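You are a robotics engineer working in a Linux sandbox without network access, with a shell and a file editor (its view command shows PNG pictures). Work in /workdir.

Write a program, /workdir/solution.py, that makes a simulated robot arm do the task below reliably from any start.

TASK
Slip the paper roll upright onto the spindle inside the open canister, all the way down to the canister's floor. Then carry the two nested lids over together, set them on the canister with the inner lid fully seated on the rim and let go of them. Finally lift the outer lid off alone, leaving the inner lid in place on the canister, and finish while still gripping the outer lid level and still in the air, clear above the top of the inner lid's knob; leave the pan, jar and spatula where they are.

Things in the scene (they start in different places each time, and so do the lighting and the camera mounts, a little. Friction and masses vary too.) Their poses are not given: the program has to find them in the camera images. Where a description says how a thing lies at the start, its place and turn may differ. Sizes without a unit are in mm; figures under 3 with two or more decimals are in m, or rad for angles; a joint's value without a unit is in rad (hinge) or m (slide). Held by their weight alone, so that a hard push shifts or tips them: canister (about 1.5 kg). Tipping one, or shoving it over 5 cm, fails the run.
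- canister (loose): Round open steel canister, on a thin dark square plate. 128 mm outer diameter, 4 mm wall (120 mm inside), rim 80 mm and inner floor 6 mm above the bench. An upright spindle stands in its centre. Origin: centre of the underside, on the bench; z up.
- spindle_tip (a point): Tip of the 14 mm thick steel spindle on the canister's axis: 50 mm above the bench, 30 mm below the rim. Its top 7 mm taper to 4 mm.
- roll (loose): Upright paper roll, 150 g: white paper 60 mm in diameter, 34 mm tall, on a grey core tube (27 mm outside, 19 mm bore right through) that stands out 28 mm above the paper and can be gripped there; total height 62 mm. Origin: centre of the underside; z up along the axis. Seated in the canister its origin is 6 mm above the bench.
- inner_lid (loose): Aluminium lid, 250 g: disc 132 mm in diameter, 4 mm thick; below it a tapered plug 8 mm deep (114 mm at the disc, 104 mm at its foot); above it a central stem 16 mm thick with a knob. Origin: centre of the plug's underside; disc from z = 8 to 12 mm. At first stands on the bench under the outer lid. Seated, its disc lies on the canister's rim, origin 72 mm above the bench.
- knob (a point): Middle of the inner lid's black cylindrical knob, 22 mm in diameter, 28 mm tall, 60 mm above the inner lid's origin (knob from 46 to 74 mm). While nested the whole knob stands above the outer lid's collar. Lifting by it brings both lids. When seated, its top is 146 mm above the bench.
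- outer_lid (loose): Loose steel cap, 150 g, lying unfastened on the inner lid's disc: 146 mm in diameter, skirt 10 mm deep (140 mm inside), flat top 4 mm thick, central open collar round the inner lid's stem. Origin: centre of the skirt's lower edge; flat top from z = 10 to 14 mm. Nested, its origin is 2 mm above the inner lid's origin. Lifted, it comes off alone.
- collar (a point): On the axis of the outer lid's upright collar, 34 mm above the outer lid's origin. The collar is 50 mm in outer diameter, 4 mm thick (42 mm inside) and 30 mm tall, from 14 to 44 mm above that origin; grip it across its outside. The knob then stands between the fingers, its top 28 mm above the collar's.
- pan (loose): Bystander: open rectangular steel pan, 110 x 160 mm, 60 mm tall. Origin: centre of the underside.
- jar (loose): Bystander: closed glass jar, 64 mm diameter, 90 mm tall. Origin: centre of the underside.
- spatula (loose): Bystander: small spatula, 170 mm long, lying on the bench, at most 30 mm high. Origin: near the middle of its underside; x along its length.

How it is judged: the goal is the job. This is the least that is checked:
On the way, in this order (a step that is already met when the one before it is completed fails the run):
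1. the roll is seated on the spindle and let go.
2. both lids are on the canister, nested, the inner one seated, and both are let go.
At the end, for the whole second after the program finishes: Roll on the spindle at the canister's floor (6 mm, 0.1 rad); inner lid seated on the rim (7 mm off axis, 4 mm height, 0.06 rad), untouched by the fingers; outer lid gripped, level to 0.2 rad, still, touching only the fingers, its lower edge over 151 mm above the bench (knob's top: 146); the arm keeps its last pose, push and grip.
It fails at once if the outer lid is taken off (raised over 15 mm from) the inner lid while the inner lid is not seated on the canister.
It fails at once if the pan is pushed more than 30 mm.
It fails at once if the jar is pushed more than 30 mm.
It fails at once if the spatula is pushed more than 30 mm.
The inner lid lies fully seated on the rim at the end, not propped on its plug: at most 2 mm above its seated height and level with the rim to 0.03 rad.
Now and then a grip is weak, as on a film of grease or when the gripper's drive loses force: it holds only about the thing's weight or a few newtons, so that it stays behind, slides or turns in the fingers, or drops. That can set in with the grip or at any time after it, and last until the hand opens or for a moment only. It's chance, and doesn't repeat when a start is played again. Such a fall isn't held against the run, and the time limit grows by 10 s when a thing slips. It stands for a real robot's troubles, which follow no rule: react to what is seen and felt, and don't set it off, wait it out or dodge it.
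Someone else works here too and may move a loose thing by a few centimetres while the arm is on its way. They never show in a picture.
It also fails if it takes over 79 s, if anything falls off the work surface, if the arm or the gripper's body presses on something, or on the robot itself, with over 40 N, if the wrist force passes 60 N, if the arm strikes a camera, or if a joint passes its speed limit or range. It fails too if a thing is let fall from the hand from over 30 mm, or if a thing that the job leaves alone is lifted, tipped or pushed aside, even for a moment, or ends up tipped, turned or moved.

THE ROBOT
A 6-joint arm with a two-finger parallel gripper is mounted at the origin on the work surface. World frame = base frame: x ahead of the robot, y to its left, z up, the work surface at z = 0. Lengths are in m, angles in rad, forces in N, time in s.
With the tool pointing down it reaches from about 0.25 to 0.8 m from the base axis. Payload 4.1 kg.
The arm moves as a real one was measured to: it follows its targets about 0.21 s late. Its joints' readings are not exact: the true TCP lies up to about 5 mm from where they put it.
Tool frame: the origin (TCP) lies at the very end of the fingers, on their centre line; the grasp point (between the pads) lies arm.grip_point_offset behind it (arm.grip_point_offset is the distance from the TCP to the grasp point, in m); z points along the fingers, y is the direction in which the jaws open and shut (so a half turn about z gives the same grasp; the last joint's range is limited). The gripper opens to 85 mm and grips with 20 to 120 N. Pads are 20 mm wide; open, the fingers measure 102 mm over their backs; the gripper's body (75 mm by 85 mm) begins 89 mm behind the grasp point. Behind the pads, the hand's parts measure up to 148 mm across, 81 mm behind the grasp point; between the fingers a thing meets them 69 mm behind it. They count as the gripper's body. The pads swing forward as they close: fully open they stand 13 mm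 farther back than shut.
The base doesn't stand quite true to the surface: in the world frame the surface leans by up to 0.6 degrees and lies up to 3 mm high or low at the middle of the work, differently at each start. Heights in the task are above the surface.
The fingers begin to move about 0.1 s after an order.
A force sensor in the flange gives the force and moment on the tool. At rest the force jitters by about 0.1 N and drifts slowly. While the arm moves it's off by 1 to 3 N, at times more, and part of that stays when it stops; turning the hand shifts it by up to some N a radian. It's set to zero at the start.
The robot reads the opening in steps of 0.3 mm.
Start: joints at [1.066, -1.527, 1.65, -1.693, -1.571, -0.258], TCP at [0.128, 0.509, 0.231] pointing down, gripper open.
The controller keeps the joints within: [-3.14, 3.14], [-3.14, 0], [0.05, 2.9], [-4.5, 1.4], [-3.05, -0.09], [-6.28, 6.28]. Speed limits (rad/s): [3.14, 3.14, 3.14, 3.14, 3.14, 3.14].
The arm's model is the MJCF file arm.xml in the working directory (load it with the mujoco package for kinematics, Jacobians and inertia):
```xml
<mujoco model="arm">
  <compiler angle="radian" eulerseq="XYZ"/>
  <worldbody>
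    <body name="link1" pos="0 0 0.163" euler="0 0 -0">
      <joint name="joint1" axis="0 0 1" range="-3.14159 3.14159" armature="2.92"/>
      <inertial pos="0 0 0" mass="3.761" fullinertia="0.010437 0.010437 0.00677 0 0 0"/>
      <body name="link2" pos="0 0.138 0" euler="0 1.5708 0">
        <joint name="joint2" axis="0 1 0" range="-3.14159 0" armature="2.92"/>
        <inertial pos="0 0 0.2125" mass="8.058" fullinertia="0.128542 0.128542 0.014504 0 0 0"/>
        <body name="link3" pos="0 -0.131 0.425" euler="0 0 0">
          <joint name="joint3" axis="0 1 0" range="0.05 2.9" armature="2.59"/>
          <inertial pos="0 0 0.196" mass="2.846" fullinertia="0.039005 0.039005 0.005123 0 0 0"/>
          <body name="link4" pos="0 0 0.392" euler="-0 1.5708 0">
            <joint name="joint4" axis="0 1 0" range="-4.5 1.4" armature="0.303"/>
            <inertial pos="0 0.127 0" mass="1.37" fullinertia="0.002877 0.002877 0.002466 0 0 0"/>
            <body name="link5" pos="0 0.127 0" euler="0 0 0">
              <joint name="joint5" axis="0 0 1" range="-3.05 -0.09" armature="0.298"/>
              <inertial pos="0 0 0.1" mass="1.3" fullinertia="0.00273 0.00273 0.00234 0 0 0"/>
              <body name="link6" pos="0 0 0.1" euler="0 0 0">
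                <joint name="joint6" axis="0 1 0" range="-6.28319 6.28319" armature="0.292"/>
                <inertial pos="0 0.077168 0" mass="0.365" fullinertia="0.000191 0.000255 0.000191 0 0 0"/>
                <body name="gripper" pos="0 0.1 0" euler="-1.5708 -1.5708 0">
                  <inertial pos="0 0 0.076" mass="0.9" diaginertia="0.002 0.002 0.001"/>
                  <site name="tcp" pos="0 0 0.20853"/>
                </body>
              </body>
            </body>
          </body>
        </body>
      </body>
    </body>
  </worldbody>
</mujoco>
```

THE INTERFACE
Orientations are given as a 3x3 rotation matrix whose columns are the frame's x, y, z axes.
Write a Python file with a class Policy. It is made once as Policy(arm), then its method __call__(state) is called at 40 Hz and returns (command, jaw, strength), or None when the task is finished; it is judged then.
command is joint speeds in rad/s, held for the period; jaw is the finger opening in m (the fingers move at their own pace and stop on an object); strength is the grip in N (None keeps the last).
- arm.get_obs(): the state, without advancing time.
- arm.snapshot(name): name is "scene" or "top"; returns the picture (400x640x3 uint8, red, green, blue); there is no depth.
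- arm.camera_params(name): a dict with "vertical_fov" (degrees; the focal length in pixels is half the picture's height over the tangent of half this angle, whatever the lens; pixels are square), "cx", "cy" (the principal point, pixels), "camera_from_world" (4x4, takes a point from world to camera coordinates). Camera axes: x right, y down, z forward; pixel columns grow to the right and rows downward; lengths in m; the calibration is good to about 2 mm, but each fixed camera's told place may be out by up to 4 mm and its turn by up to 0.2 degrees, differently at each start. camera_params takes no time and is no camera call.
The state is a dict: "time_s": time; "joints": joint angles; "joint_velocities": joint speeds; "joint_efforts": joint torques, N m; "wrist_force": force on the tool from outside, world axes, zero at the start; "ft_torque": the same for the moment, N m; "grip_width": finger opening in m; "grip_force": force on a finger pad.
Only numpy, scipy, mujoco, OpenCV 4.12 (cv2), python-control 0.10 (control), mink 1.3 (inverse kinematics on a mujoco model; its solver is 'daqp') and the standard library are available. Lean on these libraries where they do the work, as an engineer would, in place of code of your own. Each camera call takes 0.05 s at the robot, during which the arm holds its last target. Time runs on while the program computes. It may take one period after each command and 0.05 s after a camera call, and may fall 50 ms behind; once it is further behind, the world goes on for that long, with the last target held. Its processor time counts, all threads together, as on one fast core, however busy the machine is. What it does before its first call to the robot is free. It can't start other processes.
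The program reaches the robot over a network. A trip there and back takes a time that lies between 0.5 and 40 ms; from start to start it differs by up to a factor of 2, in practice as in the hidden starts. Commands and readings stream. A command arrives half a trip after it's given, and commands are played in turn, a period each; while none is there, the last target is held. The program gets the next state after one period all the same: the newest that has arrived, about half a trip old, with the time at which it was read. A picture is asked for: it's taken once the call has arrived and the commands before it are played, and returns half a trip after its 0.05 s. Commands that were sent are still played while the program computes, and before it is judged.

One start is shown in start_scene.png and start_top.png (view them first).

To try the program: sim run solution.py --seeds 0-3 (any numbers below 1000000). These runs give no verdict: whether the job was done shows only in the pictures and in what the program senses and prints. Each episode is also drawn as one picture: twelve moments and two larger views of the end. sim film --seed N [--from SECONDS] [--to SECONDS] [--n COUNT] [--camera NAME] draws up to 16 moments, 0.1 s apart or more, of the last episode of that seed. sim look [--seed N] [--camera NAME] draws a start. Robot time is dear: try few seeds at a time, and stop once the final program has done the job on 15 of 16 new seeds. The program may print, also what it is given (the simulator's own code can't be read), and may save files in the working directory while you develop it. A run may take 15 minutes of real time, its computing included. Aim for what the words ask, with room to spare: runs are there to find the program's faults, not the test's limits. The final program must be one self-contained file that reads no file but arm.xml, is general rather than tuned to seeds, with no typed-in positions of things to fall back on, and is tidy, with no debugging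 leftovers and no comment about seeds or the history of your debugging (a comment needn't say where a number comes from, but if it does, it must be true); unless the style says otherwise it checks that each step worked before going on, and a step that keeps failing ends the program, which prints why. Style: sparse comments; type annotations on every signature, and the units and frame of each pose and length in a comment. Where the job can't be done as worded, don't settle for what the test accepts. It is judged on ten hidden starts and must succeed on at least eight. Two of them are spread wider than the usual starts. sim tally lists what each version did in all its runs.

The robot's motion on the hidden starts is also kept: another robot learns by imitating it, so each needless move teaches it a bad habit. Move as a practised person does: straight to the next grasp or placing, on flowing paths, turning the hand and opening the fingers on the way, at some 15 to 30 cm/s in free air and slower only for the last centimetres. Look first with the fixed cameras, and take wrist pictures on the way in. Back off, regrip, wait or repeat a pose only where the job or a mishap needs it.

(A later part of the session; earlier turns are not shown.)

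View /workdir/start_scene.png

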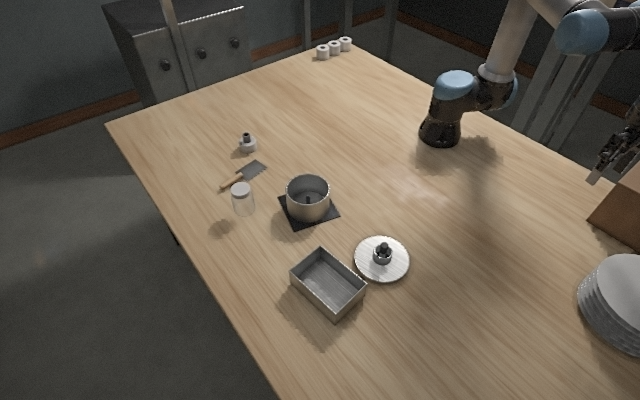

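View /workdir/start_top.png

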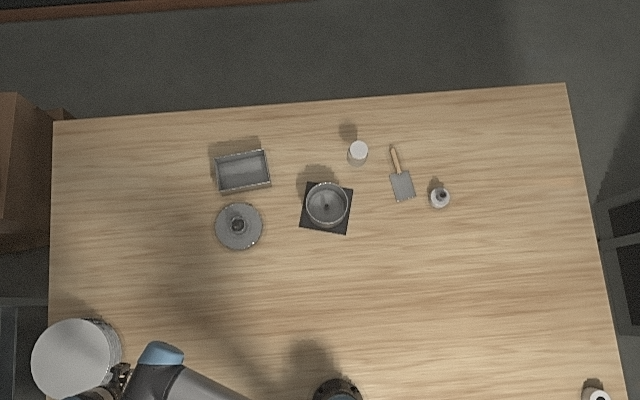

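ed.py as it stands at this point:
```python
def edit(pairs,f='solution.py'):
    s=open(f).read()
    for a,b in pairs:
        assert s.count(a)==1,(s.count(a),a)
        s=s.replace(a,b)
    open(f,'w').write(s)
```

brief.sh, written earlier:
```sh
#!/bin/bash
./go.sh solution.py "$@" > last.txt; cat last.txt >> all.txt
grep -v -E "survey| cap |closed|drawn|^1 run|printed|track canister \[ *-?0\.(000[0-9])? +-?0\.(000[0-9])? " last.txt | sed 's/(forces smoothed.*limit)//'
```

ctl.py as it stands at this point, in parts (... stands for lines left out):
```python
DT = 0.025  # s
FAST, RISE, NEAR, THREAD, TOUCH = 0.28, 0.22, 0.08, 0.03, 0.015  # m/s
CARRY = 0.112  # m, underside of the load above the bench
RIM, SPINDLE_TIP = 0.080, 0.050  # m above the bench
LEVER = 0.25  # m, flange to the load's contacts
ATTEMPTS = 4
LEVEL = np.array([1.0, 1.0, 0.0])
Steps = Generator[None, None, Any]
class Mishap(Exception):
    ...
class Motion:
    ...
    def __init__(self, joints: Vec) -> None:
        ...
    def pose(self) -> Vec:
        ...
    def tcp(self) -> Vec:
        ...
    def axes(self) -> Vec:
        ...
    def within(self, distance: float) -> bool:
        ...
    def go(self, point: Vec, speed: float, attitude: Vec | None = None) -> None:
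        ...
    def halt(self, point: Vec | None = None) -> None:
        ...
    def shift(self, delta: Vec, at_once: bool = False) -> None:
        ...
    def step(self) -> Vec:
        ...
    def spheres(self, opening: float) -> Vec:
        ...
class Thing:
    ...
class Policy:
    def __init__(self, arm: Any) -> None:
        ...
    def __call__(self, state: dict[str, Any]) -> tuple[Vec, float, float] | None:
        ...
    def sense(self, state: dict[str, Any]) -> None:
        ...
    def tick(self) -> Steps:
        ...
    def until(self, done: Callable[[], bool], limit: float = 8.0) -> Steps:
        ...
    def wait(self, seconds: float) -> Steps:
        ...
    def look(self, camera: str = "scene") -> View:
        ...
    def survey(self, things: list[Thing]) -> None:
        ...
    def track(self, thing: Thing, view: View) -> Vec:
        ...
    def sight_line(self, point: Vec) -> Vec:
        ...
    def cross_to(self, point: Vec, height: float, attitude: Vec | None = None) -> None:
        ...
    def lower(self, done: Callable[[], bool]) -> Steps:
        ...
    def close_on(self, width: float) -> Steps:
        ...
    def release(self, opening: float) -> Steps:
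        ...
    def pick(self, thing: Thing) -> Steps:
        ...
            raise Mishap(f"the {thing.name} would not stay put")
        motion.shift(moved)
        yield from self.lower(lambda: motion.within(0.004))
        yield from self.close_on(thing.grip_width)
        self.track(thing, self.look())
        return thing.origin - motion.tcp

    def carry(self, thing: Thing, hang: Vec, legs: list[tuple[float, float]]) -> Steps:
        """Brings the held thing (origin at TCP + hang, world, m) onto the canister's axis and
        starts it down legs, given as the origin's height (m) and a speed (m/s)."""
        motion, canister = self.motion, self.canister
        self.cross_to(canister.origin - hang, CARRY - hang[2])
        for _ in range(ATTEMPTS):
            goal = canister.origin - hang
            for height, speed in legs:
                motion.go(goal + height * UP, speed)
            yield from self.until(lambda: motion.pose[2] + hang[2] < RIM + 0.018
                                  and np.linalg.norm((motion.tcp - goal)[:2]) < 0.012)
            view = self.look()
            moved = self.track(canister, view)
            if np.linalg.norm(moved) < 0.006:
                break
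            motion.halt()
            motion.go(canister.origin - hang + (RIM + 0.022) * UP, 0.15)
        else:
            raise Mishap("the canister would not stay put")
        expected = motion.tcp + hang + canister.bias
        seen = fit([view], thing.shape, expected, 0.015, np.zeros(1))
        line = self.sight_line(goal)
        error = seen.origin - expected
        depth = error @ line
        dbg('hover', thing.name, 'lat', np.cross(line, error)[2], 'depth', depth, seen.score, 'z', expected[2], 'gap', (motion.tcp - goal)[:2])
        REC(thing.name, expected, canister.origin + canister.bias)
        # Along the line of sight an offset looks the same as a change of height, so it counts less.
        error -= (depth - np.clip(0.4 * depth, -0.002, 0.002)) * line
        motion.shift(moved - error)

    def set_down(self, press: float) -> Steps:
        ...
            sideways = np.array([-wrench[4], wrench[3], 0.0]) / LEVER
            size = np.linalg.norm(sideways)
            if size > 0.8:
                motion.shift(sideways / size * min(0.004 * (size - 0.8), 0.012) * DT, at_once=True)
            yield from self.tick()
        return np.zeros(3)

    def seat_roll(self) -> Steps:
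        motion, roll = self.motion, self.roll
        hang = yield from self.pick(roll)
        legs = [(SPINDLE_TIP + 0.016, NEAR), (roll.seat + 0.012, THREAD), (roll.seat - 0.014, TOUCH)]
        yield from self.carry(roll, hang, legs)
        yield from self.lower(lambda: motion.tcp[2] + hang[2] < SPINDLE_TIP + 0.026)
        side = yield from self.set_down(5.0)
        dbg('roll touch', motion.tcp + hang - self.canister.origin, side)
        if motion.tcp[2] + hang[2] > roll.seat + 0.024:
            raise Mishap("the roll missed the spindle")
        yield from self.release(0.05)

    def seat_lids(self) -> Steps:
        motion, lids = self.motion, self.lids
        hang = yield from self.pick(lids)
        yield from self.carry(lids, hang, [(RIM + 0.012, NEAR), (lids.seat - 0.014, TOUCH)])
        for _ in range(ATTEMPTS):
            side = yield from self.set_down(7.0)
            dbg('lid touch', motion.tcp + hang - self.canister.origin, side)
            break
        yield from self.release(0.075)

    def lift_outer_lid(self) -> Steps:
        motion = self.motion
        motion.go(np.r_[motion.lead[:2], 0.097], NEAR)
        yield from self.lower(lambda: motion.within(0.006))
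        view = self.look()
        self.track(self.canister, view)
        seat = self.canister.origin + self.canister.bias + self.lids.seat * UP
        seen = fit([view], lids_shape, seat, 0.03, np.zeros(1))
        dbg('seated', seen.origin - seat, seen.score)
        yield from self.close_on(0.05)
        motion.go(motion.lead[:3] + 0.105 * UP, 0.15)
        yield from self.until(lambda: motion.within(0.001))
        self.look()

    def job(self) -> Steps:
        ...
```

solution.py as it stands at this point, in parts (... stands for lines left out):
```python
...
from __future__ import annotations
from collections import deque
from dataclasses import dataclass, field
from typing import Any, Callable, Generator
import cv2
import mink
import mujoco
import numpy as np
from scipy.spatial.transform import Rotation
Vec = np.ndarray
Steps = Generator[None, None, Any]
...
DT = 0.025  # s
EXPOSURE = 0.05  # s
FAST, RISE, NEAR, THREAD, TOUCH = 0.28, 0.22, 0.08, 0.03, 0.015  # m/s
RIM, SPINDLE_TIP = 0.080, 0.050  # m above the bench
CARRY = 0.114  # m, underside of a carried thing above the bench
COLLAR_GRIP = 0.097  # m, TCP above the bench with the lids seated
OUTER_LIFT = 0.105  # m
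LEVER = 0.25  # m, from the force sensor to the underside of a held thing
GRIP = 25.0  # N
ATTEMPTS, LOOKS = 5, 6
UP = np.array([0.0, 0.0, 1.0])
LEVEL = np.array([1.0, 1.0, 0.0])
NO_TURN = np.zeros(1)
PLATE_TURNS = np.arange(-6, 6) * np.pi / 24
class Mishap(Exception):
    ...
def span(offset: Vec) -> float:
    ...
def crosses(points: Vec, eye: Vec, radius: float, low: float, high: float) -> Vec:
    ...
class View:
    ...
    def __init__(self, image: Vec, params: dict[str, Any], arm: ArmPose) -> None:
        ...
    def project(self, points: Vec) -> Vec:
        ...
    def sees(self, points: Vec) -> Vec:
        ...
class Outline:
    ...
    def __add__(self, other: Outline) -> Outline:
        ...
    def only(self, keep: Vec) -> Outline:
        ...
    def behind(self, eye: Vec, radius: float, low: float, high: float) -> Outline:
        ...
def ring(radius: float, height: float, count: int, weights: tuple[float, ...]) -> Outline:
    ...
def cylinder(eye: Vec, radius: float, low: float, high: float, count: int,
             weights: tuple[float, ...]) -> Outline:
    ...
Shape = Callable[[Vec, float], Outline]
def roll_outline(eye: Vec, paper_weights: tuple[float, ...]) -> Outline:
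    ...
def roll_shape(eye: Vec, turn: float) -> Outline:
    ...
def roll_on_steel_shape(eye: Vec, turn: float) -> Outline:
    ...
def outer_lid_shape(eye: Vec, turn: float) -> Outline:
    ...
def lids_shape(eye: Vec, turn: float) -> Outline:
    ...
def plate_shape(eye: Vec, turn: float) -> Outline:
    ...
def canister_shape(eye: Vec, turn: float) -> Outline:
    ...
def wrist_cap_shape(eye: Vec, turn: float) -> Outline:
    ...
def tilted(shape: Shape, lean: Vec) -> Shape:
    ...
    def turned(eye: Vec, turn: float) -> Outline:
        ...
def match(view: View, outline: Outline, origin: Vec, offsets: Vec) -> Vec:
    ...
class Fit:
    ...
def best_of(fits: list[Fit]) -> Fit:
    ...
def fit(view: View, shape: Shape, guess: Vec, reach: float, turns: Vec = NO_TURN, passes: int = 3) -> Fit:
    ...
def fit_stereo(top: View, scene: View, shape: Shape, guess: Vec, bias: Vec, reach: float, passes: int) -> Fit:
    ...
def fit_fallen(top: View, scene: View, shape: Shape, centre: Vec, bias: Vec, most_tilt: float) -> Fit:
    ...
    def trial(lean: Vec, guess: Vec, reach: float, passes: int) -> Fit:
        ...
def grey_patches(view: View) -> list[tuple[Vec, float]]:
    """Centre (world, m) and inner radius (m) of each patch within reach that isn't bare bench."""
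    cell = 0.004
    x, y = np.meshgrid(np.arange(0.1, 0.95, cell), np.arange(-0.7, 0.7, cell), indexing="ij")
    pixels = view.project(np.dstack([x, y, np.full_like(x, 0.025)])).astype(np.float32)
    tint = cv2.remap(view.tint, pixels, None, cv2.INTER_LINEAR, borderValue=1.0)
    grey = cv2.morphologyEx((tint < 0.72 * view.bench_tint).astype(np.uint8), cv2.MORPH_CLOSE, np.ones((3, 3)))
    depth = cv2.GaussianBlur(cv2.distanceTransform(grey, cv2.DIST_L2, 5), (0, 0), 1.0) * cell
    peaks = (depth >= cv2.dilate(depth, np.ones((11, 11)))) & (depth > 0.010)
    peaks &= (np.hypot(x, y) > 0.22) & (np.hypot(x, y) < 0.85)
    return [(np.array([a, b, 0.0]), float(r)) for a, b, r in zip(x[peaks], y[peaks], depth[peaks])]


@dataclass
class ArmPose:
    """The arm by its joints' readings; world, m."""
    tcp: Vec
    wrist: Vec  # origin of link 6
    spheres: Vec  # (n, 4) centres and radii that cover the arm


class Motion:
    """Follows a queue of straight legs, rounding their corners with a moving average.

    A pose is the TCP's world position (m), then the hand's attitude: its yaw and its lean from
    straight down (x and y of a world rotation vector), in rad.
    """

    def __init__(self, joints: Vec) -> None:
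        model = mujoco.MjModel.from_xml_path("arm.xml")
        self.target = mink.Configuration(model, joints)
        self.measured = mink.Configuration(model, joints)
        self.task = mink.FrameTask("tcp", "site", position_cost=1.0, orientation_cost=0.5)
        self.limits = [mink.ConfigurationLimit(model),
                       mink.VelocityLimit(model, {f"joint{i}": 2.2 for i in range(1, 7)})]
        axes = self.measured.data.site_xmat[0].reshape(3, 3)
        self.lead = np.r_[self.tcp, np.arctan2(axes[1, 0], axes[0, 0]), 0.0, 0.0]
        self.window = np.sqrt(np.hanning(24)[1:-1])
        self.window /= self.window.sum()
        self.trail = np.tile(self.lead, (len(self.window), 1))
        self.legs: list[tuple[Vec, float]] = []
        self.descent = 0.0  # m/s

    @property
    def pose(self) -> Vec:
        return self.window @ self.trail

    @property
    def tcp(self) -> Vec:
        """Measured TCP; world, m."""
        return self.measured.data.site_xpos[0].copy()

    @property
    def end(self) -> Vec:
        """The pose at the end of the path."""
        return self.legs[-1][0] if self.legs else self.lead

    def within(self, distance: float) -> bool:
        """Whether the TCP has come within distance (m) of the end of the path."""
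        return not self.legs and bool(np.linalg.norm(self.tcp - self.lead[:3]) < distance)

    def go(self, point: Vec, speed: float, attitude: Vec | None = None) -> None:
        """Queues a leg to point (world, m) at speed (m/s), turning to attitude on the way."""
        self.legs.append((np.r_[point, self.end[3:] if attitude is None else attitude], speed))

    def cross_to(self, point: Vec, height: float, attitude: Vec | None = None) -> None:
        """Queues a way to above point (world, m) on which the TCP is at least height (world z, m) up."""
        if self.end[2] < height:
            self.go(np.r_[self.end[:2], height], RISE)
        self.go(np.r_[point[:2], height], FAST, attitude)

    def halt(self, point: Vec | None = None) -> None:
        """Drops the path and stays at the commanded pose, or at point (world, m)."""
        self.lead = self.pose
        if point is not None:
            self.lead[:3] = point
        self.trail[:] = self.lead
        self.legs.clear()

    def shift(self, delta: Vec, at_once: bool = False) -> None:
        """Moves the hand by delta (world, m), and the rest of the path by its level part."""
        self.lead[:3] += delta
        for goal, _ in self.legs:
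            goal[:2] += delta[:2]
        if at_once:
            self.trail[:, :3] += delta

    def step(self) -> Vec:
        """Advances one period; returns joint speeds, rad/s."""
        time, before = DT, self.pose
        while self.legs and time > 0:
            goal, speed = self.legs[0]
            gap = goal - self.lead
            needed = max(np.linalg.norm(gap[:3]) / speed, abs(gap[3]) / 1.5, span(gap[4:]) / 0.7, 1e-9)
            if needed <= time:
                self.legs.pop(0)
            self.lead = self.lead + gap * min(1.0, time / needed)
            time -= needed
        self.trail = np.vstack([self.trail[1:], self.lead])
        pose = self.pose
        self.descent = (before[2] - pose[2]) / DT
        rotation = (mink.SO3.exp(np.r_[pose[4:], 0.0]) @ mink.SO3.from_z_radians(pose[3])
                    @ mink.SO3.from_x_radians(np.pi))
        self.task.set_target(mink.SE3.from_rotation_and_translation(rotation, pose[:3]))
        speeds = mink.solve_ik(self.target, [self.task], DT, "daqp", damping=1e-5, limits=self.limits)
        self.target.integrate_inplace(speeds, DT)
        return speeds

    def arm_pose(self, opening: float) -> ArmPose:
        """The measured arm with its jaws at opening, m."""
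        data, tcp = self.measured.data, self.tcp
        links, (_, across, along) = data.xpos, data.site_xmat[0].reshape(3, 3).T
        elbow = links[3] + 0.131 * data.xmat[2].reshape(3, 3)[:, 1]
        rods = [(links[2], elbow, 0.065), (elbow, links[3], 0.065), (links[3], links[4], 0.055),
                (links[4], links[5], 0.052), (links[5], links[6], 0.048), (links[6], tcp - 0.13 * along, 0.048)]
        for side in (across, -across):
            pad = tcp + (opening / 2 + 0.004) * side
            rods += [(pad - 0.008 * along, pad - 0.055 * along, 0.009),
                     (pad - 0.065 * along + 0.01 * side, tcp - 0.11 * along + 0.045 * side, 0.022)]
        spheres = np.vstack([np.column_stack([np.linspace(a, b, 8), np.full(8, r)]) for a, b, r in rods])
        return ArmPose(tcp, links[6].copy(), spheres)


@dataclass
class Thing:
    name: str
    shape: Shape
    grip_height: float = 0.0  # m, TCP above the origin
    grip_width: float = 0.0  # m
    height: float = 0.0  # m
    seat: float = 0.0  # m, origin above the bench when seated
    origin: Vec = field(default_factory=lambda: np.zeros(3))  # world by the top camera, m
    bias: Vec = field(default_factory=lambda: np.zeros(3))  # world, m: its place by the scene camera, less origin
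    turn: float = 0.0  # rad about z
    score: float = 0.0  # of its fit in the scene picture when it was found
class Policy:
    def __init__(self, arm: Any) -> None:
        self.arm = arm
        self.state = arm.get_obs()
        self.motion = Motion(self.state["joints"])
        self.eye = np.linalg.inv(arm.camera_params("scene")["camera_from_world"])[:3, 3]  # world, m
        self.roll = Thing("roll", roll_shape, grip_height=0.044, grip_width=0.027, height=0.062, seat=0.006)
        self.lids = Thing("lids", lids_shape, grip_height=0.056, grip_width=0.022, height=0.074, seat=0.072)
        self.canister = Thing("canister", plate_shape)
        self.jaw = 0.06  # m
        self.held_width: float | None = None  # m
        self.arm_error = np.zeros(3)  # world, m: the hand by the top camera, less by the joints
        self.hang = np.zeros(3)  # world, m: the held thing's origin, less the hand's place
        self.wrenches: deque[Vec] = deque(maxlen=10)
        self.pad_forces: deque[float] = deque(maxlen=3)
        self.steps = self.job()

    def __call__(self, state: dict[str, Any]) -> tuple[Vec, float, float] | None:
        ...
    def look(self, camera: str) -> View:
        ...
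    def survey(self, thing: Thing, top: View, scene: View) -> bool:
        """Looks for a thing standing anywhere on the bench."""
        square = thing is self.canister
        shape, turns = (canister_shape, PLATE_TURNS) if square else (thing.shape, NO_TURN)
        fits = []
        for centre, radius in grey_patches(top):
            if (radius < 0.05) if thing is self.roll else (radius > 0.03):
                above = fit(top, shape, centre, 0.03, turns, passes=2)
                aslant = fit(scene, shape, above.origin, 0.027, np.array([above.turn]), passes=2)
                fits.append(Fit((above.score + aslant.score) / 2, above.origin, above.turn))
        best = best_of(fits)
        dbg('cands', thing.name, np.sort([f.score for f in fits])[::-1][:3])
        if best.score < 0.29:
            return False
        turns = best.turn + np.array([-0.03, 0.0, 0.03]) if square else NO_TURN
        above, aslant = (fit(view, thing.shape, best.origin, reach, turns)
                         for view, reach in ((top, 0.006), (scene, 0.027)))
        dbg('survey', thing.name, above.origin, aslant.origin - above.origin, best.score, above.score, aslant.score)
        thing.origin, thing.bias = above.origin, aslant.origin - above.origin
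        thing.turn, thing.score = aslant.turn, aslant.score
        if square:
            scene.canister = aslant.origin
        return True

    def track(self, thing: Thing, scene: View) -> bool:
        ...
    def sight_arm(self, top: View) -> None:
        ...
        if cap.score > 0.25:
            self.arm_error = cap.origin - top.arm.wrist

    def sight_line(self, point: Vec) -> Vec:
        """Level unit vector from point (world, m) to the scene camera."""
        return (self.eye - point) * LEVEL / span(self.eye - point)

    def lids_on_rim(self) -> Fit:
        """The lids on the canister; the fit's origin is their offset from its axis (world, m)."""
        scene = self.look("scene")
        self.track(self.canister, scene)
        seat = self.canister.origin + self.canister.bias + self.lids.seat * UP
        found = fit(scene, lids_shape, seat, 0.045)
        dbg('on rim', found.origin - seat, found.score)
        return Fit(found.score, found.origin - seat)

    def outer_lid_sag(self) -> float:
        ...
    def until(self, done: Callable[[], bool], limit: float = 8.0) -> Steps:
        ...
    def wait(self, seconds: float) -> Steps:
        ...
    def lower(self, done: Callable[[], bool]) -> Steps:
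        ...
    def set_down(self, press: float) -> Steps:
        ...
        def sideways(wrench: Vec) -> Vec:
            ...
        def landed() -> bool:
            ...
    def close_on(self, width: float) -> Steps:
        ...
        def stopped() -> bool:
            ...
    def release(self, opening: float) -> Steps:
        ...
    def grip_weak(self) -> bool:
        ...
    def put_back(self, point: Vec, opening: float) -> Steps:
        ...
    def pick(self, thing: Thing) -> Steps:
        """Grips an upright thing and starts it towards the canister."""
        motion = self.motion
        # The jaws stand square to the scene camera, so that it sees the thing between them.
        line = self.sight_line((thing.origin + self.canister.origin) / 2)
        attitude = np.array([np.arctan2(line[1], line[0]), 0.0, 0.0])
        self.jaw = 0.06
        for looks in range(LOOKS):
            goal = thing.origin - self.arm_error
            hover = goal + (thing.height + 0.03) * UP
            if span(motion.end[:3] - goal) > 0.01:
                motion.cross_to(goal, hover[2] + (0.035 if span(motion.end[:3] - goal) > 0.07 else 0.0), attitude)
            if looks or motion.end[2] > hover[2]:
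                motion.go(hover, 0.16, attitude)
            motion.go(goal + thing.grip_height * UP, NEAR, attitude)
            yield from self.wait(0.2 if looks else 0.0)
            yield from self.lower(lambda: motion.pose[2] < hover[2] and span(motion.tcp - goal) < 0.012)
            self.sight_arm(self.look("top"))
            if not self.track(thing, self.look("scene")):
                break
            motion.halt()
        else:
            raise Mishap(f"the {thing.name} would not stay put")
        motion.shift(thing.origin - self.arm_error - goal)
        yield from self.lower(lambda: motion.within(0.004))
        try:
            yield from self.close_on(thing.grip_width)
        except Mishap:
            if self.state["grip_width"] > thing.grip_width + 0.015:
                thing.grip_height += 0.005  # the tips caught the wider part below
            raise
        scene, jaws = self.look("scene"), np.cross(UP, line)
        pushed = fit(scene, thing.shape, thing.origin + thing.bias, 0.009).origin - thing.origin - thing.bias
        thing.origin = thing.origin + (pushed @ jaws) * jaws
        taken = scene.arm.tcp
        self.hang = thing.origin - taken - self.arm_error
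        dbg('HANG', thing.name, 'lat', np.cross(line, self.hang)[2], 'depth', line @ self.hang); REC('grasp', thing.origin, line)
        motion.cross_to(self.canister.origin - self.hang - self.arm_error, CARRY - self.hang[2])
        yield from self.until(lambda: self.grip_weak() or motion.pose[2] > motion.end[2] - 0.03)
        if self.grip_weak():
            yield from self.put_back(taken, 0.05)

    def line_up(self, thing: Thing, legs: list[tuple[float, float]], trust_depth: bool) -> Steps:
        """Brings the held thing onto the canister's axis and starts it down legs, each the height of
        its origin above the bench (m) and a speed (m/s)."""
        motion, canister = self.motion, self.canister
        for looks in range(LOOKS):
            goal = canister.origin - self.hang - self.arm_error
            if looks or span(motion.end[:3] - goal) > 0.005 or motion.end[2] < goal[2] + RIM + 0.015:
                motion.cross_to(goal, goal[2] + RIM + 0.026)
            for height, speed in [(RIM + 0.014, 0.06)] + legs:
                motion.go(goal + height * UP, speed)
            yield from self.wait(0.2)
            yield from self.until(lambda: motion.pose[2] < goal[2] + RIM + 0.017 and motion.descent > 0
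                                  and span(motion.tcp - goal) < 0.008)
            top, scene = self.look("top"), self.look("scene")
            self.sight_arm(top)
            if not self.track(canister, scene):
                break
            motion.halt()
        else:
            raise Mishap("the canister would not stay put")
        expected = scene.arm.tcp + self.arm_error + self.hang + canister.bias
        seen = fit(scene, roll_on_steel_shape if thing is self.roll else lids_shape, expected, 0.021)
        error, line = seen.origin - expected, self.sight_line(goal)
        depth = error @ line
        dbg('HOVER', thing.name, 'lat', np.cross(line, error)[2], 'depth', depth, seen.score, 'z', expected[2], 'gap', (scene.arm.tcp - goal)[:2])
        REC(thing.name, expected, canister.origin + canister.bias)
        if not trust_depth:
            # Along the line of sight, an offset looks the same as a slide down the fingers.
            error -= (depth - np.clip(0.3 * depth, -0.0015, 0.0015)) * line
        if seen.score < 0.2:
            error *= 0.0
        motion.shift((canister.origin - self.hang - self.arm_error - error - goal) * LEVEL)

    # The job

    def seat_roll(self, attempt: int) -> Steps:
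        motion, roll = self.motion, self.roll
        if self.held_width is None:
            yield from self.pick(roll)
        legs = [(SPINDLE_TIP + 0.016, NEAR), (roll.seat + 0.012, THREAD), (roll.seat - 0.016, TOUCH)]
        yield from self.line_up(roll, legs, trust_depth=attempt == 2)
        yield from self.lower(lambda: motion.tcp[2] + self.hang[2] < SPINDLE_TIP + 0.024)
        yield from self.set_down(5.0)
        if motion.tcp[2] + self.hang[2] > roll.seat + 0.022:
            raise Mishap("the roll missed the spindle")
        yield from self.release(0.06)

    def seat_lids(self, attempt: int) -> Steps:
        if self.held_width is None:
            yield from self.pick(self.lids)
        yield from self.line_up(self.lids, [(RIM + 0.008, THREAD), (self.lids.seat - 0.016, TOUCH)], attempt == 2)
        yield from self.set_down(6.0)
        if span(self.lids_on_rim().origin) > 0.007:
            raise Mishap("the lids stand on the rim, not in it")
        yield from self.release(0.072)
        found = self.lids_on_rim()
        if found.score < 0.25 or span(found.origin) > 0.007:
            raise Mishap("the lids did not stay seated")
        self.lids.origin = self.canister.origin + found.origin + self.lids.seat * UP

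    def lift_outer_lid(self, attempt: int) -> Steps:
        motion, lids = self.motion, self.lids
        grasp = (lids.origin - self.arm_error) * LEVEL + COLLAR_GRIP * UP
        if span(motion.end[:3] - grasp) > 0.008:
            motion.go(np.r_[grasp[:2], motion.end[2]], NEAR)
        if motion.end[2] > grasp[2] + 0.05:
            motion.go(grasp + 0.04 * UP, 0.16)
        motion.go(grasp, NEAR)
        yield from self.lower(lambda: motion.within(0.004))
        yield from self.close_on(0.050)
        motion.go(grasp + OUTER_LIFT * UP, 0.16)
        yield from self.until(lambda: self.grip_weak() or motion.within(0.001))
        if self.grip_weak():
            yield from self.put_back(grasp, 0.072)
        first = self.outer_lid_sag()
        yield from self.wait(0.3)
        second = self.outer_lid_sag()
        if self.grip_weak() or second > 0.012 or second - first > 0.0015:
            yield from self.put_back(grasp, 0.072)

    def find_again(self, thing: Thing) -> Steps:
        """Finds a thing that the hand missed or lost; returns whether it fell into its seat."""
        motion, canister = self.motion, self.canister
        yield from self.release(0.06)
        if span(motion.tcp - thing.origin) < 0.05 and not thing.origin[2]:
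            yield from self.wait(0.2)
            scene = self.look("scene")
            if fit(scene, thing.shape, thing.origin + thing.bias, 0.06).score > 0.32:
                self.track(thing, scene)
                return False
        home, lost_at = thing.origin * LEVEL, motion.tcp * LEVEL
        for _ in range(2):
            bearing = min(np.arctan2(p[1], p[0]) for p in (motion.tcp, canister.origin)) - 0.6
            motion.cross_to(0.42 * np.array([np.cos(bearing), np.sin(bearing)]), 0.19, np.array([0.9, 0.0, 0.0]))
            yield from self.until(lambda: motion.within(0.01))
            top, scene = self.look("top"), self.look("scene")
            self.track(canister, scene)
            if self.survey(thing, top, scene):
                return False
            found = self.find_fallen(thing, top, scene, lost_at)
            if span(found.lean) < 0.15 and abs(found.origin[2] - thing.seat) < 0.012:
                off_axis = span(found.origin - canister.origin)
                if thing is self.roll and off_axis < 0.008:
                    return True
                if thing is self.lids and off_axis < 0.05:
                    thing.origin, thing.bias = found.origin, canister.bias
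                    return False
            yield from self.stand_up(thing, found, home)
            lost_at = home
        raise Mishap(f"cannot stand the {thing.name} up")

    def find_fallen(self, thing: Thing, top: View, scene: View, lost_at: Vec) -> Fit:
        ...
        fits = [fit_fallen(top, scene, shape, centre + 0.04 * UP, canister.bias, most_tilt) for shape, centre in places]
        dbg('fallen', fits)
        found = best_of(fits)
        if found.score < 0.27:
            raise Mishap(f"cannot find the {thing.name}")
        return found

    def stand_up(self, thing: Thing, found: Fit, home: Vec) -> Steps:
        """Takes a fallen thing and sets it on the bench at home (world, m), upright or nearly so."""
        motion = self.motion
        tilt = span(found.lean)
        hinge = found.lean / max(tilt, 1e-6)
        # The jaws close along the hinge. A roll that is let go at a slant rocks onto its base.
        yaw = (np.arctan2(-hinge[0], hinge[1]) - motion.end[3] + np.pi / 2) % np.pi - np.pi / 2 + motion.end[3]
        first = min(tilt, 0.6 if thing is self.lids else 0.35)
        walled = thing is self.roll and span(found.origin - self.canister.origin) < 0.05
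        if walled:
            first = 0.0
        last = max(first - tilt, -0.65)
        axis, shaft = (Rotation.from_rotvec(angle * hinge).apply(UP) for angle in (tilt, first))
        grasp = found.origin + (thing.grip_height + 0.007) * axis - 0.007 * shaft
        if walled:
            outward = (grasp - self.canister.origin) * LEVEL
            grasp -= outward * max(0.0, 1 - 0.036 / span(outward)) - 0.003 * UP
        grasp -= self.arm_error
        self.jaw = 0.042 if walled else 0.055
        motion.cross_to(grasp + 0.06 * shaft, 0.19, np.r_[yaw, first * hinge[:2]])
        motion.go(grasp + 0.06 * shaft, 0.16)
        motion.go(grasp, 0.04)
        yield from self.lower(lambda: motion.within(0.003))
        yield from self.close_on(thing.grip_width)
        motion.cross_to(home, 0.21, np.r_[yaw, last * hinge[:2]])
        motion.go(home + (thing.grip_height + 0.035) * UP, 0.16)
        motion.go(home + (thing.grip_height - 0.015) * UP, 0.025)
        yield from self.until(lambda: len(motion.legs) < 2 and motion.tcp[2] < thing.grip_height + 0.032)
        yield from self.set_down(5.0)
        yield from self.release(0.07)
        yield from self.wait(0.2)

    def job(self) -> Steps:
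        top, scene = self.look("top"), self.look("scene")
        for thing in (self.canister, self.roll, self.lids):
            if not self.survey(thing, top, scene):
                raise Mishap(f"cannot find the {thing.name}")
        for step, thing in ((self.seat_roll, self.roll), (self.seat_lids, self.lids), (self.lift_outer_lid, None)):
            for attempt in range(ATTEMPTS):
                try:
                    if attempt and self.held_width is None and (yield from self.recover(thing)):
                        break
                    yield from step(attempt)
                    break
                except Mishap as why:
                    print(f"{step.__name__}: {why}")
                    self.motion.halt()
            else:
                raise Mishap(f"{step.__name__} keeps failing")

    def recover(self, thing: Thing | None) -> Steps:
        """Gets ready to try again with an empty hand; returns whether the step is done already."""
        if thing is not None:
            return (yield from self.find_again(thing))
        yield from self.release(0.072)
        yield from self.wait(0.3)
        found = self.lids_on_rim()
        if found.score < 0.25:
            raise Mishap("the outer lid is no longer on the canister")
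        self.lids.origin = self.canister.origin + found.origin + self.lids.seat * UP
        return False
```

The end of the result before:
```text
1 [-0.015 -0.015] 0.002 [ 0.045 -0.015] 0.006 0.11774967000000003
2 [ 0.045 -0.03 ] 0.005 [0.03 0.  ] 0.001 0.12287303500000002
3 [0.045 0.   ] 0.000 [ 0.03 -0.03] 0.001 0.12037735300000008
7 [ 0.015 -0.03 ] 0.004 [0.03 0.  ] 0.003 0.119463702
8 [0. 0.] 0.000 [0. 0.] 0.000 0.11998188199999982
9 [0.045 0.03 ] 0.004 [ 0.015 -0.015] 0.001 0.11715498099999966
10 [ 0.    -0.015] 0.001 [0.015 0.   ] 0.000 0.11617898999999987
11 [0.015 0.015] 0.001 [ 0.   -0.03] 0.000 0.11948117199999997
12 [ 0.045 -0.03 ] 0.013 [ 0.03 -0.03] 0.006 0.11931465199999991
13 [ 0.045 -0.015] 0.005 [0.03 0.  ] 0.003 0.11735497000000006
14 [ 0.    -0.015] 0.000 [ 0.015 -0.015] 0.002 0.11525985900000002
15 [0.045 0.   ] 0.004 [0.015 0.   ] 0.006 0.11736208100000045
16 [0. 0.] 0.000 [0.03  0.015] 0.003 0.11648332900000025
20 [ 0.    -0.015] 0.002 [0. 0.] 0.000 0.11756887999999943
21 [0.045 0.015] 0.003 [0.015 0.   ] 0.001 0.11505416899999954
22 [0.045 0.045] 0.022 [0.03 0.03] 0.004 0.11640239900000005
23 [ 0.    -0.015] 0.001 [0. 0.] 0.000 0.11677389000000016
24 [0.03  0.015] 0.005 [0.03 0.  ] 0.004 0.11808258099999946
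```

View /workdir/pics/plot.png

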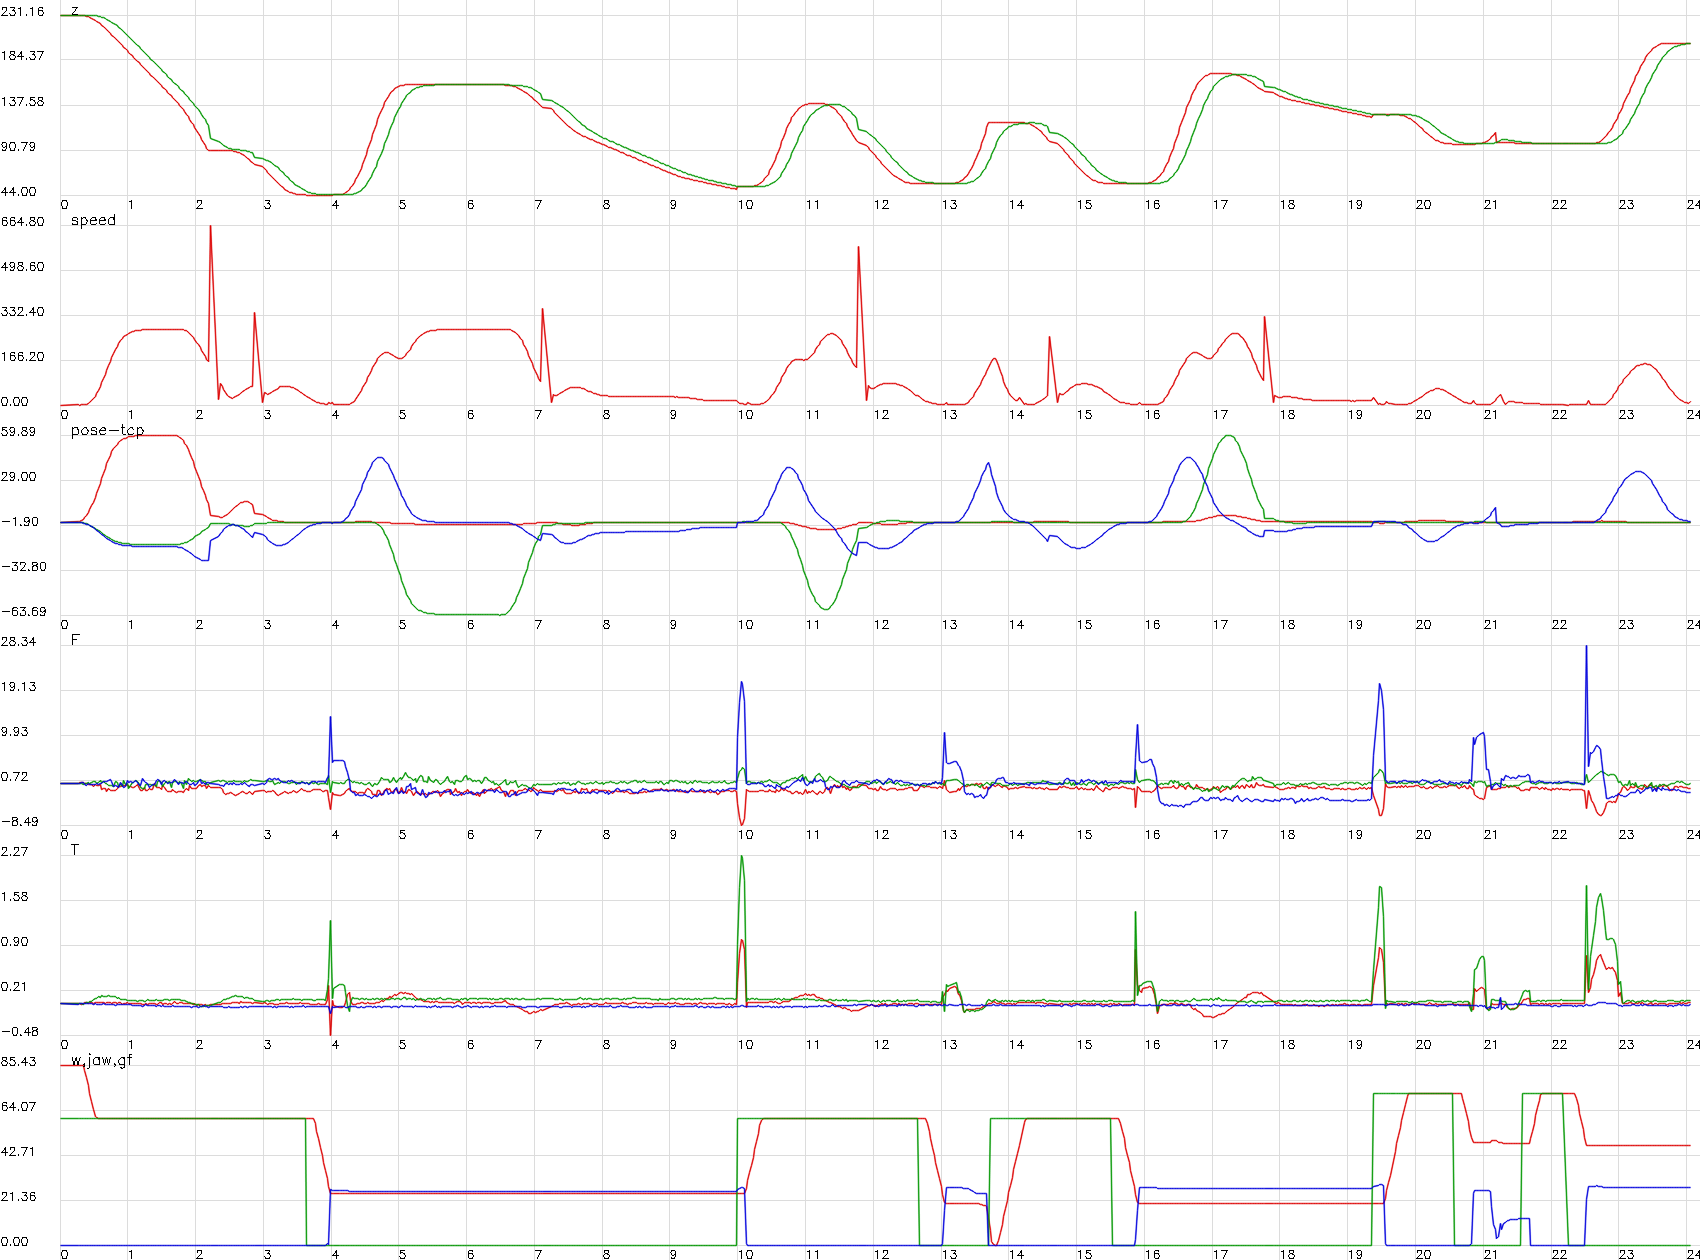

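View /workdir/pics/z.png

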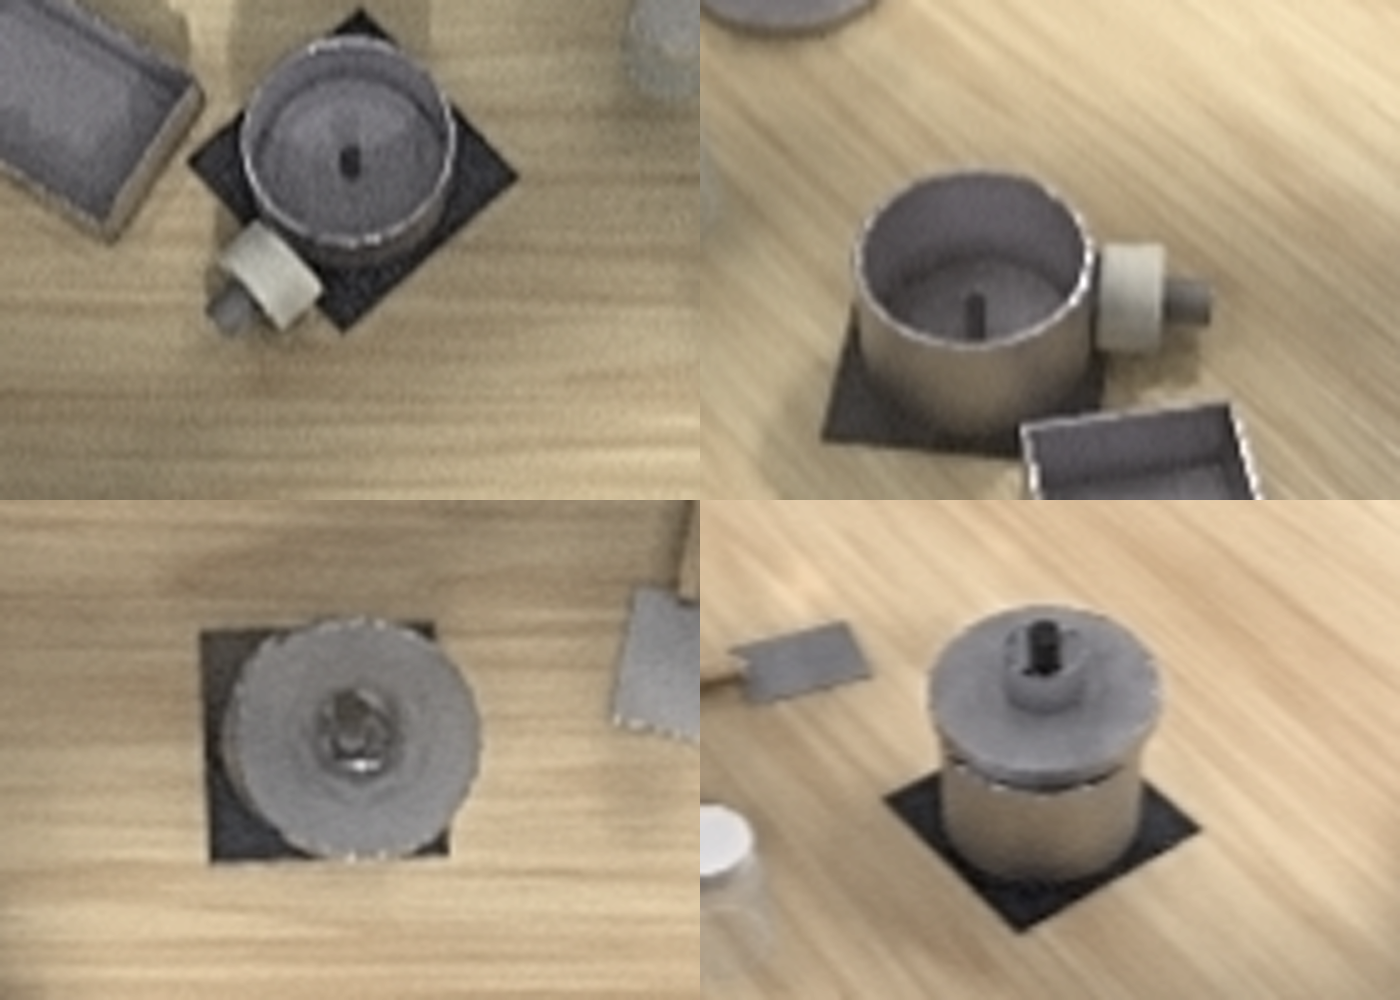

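```bash
cd /workdir; python - <<'E'
from ed import edit
edit([
('''        if self.end[2] < height:
            self.go(np.r_[self.end[:2], height], RISE)
        self.go(np.r_[point[:2], height], FAST, attitude)
''','''        if self.end[2] < height:
            self.go(np.r_[self.end[:2], height], RISE)
        way = np.linspace(self.end[:3], np.r_[point[:2], height], 21)
        innermost = int(np.argmin(np.hypot(way[:, 0], way[:, 1])))
        if 0 < innermost < 20 and span(way[innermost]) < BASE_CLEARANCE:
            self.go(way[innermost] * (UP + LEVEL * BASE_CLEARANCE / span(way[innermost])), FAST, attitude)
        self.go(way[-1], FAST, attitude)
'''),
("LEVER = 0.25","BASE_CLEARANCE = 0.27  # m, from the base axis to the TCP\nLEVER = 0.25"),
("legs: list[tuple[float, float]], trust_depth: bool) -> Steps:","legs: list[tuple[float, float]]) -> Steps:"),
('''        if not trust_depth:
            # Along the line of sight, an offset looks the same as a slide down the fingers.
''','''        # Along the line of sight an offset looks the same as a change in height, so it is only
        # believed in full after a miss.
        self.placings += 1
        if self.placings % 2:
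'''),
("        taken = scene.arm.tcp\n","        taken, self.placings = scene.arm.tcp, 0\n"),
("        self.wrenches: deque","        self.placings = 0  # tries at seating the thing now held\n        self.knob_grip = np.zeros(3)  # world, m: the TCP on the seated knob, less the canister's origin\n        self.wrenches: deque"),
("def seat_roll(self, attempt: int)","def seat_roll(self)"),
("def seat_lids(self, attempt: int)","def seat_lids(self)"),
("def lift_outer_lid(self, attempt: int)","def lift_outer_lid(self)"),
("legs, trust_depth=attempt == 2)","legs)"),
("TOUCH)], attempt == 2)","TOUCH)])"),
("yield from step(attempt)","yield from step()"),
('''        if span(self.lids_on_rim().origin) > 0.007:
            raise Mishap("the lids stand on the rim, not in it")
        yield from self.release(0.072)
        found = self.lids_on_rim()
        if found.score < 0.25 or span(found.origin) > 0.007:
            raise Mishap("the lids did not stay seated")
        self.lids.origin = self.canister.origin + found.origin + self.lids.seat * UP
''','''        held = self.lids_off_axis()
        if span(held) > 0.007:
            raise Mishap("the lids stand on the rim, not in it")
        self.knob_grip = self.motion.lead[:3] - self.canister.origin
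        yield from self.release(0.072)
        loose = self.lids_off_axis()
        if span(loose) > 0.007 or span(loose - held) > 0.004:
            raise Mishap("the lids did not stay seated")
'''),
('''    def lids_on_rim(self) -> Fit:
        """The lids on the canister; the fit's origin is their offset from its axis (world, m)."""''','''    def lids_off_axis(self) -> Vec:
        """Finds the lids on the canister; returns their offset from its axis (world, m)."""'''),
('''        return Fit(found.score, found.origin - seat)
''','''        if found.score < 0.25:
            raise Mishap("cannot see the lids on the canister")
        self.lids.origin = found.origin - self.canister.bias
        return found.origin - seat
'''),
('''        grasp = (lids.origin - self.arm_error) * LEVEL + COLLAR_GRIP * UP
        if span(motion.end[:3] - grasp) > 0.008:
''','''        grasp = (self.canister.origin + self.knob_grip) * LEVEL + COLLAR_GRIP * UP
        askew = (lids.origin - self.canister.origin) * LEVEL
        if span(askew) > 0.007:
            grasp += askew
        if span(motion.end[:3] - grasp) > 0.003:
'''),
('''        found = self.lids_on_rim()
        if found.score < 0.25:
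            raise Mishap("the outer lid is no longer on the canister")
        self.lids.origin = self.canister.origin + found.origin + self.lids.seat * UP
''','''        self.lids_off_axis()
'''),
('''            bearing = min(np.arctan2(p[1], p[0]) for p in (motion.tcp, canister.origin)) - 0.6
            motion.cross_to(0.42 * np.array([np.cos(bearing), np.sin(bearing)]), 0.19, np.array([0.9, 0.0, 0.0]))
            yield from self.until(lambda: motion.within(0.01))
            top, scene = self.look("top"), self.look("scene")
''','''            top, scene = yield from self.look_past(motion.tcp, canister.origin)
'''),
('''    def find_again(self''','''    def look_past(self, *points: Vec) -> Steps:
        """Swings the arm to the right of points (world, m); returns the top and scene views."""
        bearing = min(np.arctan2(p[1], p[0]) for p in points) - 0.6
        aside = 0.42 * np.array([np.cos(bearing), np.sin(bearing)])
        self.motion.cross_to(aside, 0.19, np.array([self.motion.end[3], 0.0, 0.0]))
        yield from self.until(lambda: self.motion.within(0.01))
        return self.look("top"), self.look("scene")

    def find_again(self'''),
('''        for thing in (self.canister, self.roll, self.lids):
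            if not self.survey(thing, top, scene):
                raise Mishap(f"cannot find the {thing.name}")
''','''        hidden = [thing for thing in (self.canister, self.roll, self.lids) if not self.survey(thing, top, scene)]
        if hidden:
            top, scene = yield from self.look_past(self.motion.tcp)
        for thing in hidden:
            if not self.survey(thing, top, scene):
                raise Mishap(f"cannot find the {thing.name}")
'''),
("- 0.6\n        aside","- 0.7\n        aside"),
("np.r_[self.end[:2], height], RISE","np.r_[self.end[:2], height], RISE"),
("dbg('HANG', thing.name, 'lat', np.cross(line, self.hang)[2], 'depth', line @ self.hang); REC(","dbg('HANG', thing.name, 'lat', np.cross(line, self.hang)[2], 'depth', line @ self.hang)\n        REC("),
("        self.jaw = 0.06\n        for looks","        self.jaw = 0.06\n        for looks"),
("        home, lost_at = thing.origin * LEVEL, motion.tcp * LEVEL\n","        lost_at = motion.tcp * LEVEL\n"),
("self.stand_up(thing, found, home)\n            lost_at = home","self.stand_up(thing, found)\n            lost_at = thing.home"),
('''found: Fit, home: Vec) -> Steps:
        """Takes a fallen thing and sets it on the bench at home (world, m), upright or nearly so."""
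        motion = self.motion
''','''found: Fit) -> Steps:
        """Takes a fallen thing and sets it down where it first stood, upright or nearly so."""
        motion, home = self.motion, thing.home
'''),
("    score: float = 0.0  # of its fit","    home: Vec | None = None  # world, m: where the hand first came for it\n    score: float = 0.0  # of its fit"),
("        motion.shift(thing.origin - self.arm_error - goal)\n","        motion.shift(thing.origin - self.arm_error - goal)\n        if thing.home is None:\n            thing.home = thing.origin.copy()\n"),
("        motion, home = self.motion, thing.home\n","        motion, home = self.motion, thing.home\n"),
("        lost_at = motion.tcp * LEVEL\n","        lost_at = motion.tcp * LEVEL\n        if thing.home is None:\n            thing.home = thing.origin.copy()\n"),
])
# one place for the home position
edit([
("        lost_at = motion.tcp * LEVEL\n        if thing.home is None:\n            thing.home = thing.origin.copy()\n","        lost_at = motion.tcp * LEVEL\n"),
("        if thing.home is None:\n            thing.home = thing.origin.copy()\n",""),
("    home: Vec | None = None  # world, m: where the hand first came for it\n","    home: Vec = field(default_factory=lambda: np.zeros(3))  # world, m: where it was first seen\n"),
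("        thing.origin, thing.bias = above.origin,","        if not thing.score:\n            thing.home = above.origin\n        thing.origin, thing.bias = above.origin,"),
])
E
cat > fault.py <<'E'
_lu = Policy.line_up; _done = set()
def _line_up(s, thing, legs):
    yield from _lu(s, thing, legs)
    if thing.name not in _done:
        _done.add(thing.name); l = s.sight_line(s.canister.origin)
        s.motion.shift(_OFF[thing.name][0] * l + _OFF[thing.name][1] * np.cross(UP, l)); dbg('FAULT', thing.name)
Policy.line_up = _line_up
_c = Policy.__call__
def _call(s, st):
    out = _c(s, st)
    if out is None: return out
    if not hasattr(s, '_d') and s.held_width and s.held_width > 0.04 and s.motion.tcp[2] > _Z:
        s._d = st['time_s']; dbg('DROP')
    if hasattr(s, '_d') and st['time_s'] < s._d + 0.22: return out[0], 0.058, out[2]
    return out
Policy.__call__ = _call
E
echo "_OFF={'roll':(0.012,0.0),'lids':(0.011,0.0)};_Z=0.195" > dp.py; EXTRA="dp.py fault.py" ./brief.sh 25
echo "_OFF={'roll':(0.0,0.0055),'lids':(0.0,0.0065)};_Z=0.15" > dp.py; EXTRA="dp.py fault.py" ./brief.sh 26
```

```text
seed 25: ran (26.17 s, 0.17 s of it while the program computed)
  peaks : {'wrist_N': 17.6, 'joint_speed': 0.21}
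    2.60 track roll [0.001  0.0003 0.    ] 0.4185
    3.85 HANG roll lat -0.0005 depth -0.0001
    6.13 HOVER roll lat -0.0006 depth -0.0025 0.5978 z 0.1015 gap [-0.0004  0.0042]
    6.13 FAULT roll
    7.23 landed [0.0071 0.0106 0.0496] [ 0.1512  1.1089 -0.    ]
    seat_roll: the roll missed the spindle
    8.03 HOVER roll lat -0.0008 depth -0.0023 0.562 z 0.0913 gap [0.0035 0.0048]
    11.08 landed [0.0006 0.0022 0.0055] [-4.0694 -0.5987  0.    ]
    13.08 track lids [ 0.     -0.0007  0.    ] 0.4122
    14.38 HANG lids lat -0.0008 depth 0.0
    16.33 HOVER lids lat -0.0012 depth -0.0033 0.3799 z 0.1028 gap [-0.0008 -0.0046]
    16.33 FAULT lids
    17.38 landed [0.0061 0.0102 0.0783] [-1.8226 -1.4777  0.    ]
    17.43 on rim [0.0003 0.     0.    ] 0.3653
    17.69 on rim [ 0.0003 -0.002   0.    ] 0.3848
    20.22 DROP
    lift_outer_lid: the load slipped out of the fingers
    21.32 on rim [ 0.0007 -0.002   0.    ] 0.3775
    24.49 lifted [0.0007 0.0047 0.    ] 0.3979 0.003
    24.87 lifted [0.0007 0.0043 0.    ] 0.4011 0.0028
seed 26: ran (28.16 s, 0.22 s of it while the program computed)
  peaks : {'wrist_N': 20.28, 'joint_speed': 0.24}
    4.07 track roll [ 0.     -0.0007  0.    ] 0.4556
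    5.32 HANG roll lat -0.0004 depth 0.0
    7.12 HOVER roll lat -0.0005 depth 0.0016 0.4115 z 0.1016 gap [ 0.0035 -0.0023]
    7.12 FAULT roll
    10.30 landed [-0.0021  0.0015  0.0063] [-3.33    1.7422  0.    ]
    12.93 track lids [-0.001  -0.0013  0.    ] 0.4667
    14.22 HANG lids lat 0.0018 depth -0.0001
    16.82 track canister [-0.001   0.0003  0.    ] 0.6037
    16.82 HOVER lids lat -0.0039 depth -0.0008 0.4653 z 0.1029 gap [0.0006 0.005 ]
    16.82 FAULT lids
    17.75 landed [-0.0079  0.0064  0.0804] [ 1.0363  1.0535 -0.    ]
    17.80 on rim [-0.012  -0.0067  0.    ] 0.462
    seat_lids: the lids stand on the rim, not in it
    18.48 HOVER lids lat -0.0045 depth 0.0013 0.4584 z 0.0948 gap [-0.0034  0.0028]
    20.02 landed [-0.0027  0.0032  0.0736] [-0.4837  1.3191  0.    ]
    20.08 on rim [-0.0003 -0.0023  0.    ] 0.4559
    20.33 on rim [0.001  0.0007 0.    ] 0.45
    22.38 DROP
    lift_outer_lid: the load slipped out of the fingers
    23.51 on rim [0.0013 0.0007 0.    ] 0.4662
    26.51 lifted [-0.0003  0.0007  0.    ] 0.4558 0.0002
    26.86 lifted [-0.0003  0.001   0.    ] 0.4521 0.0004
```

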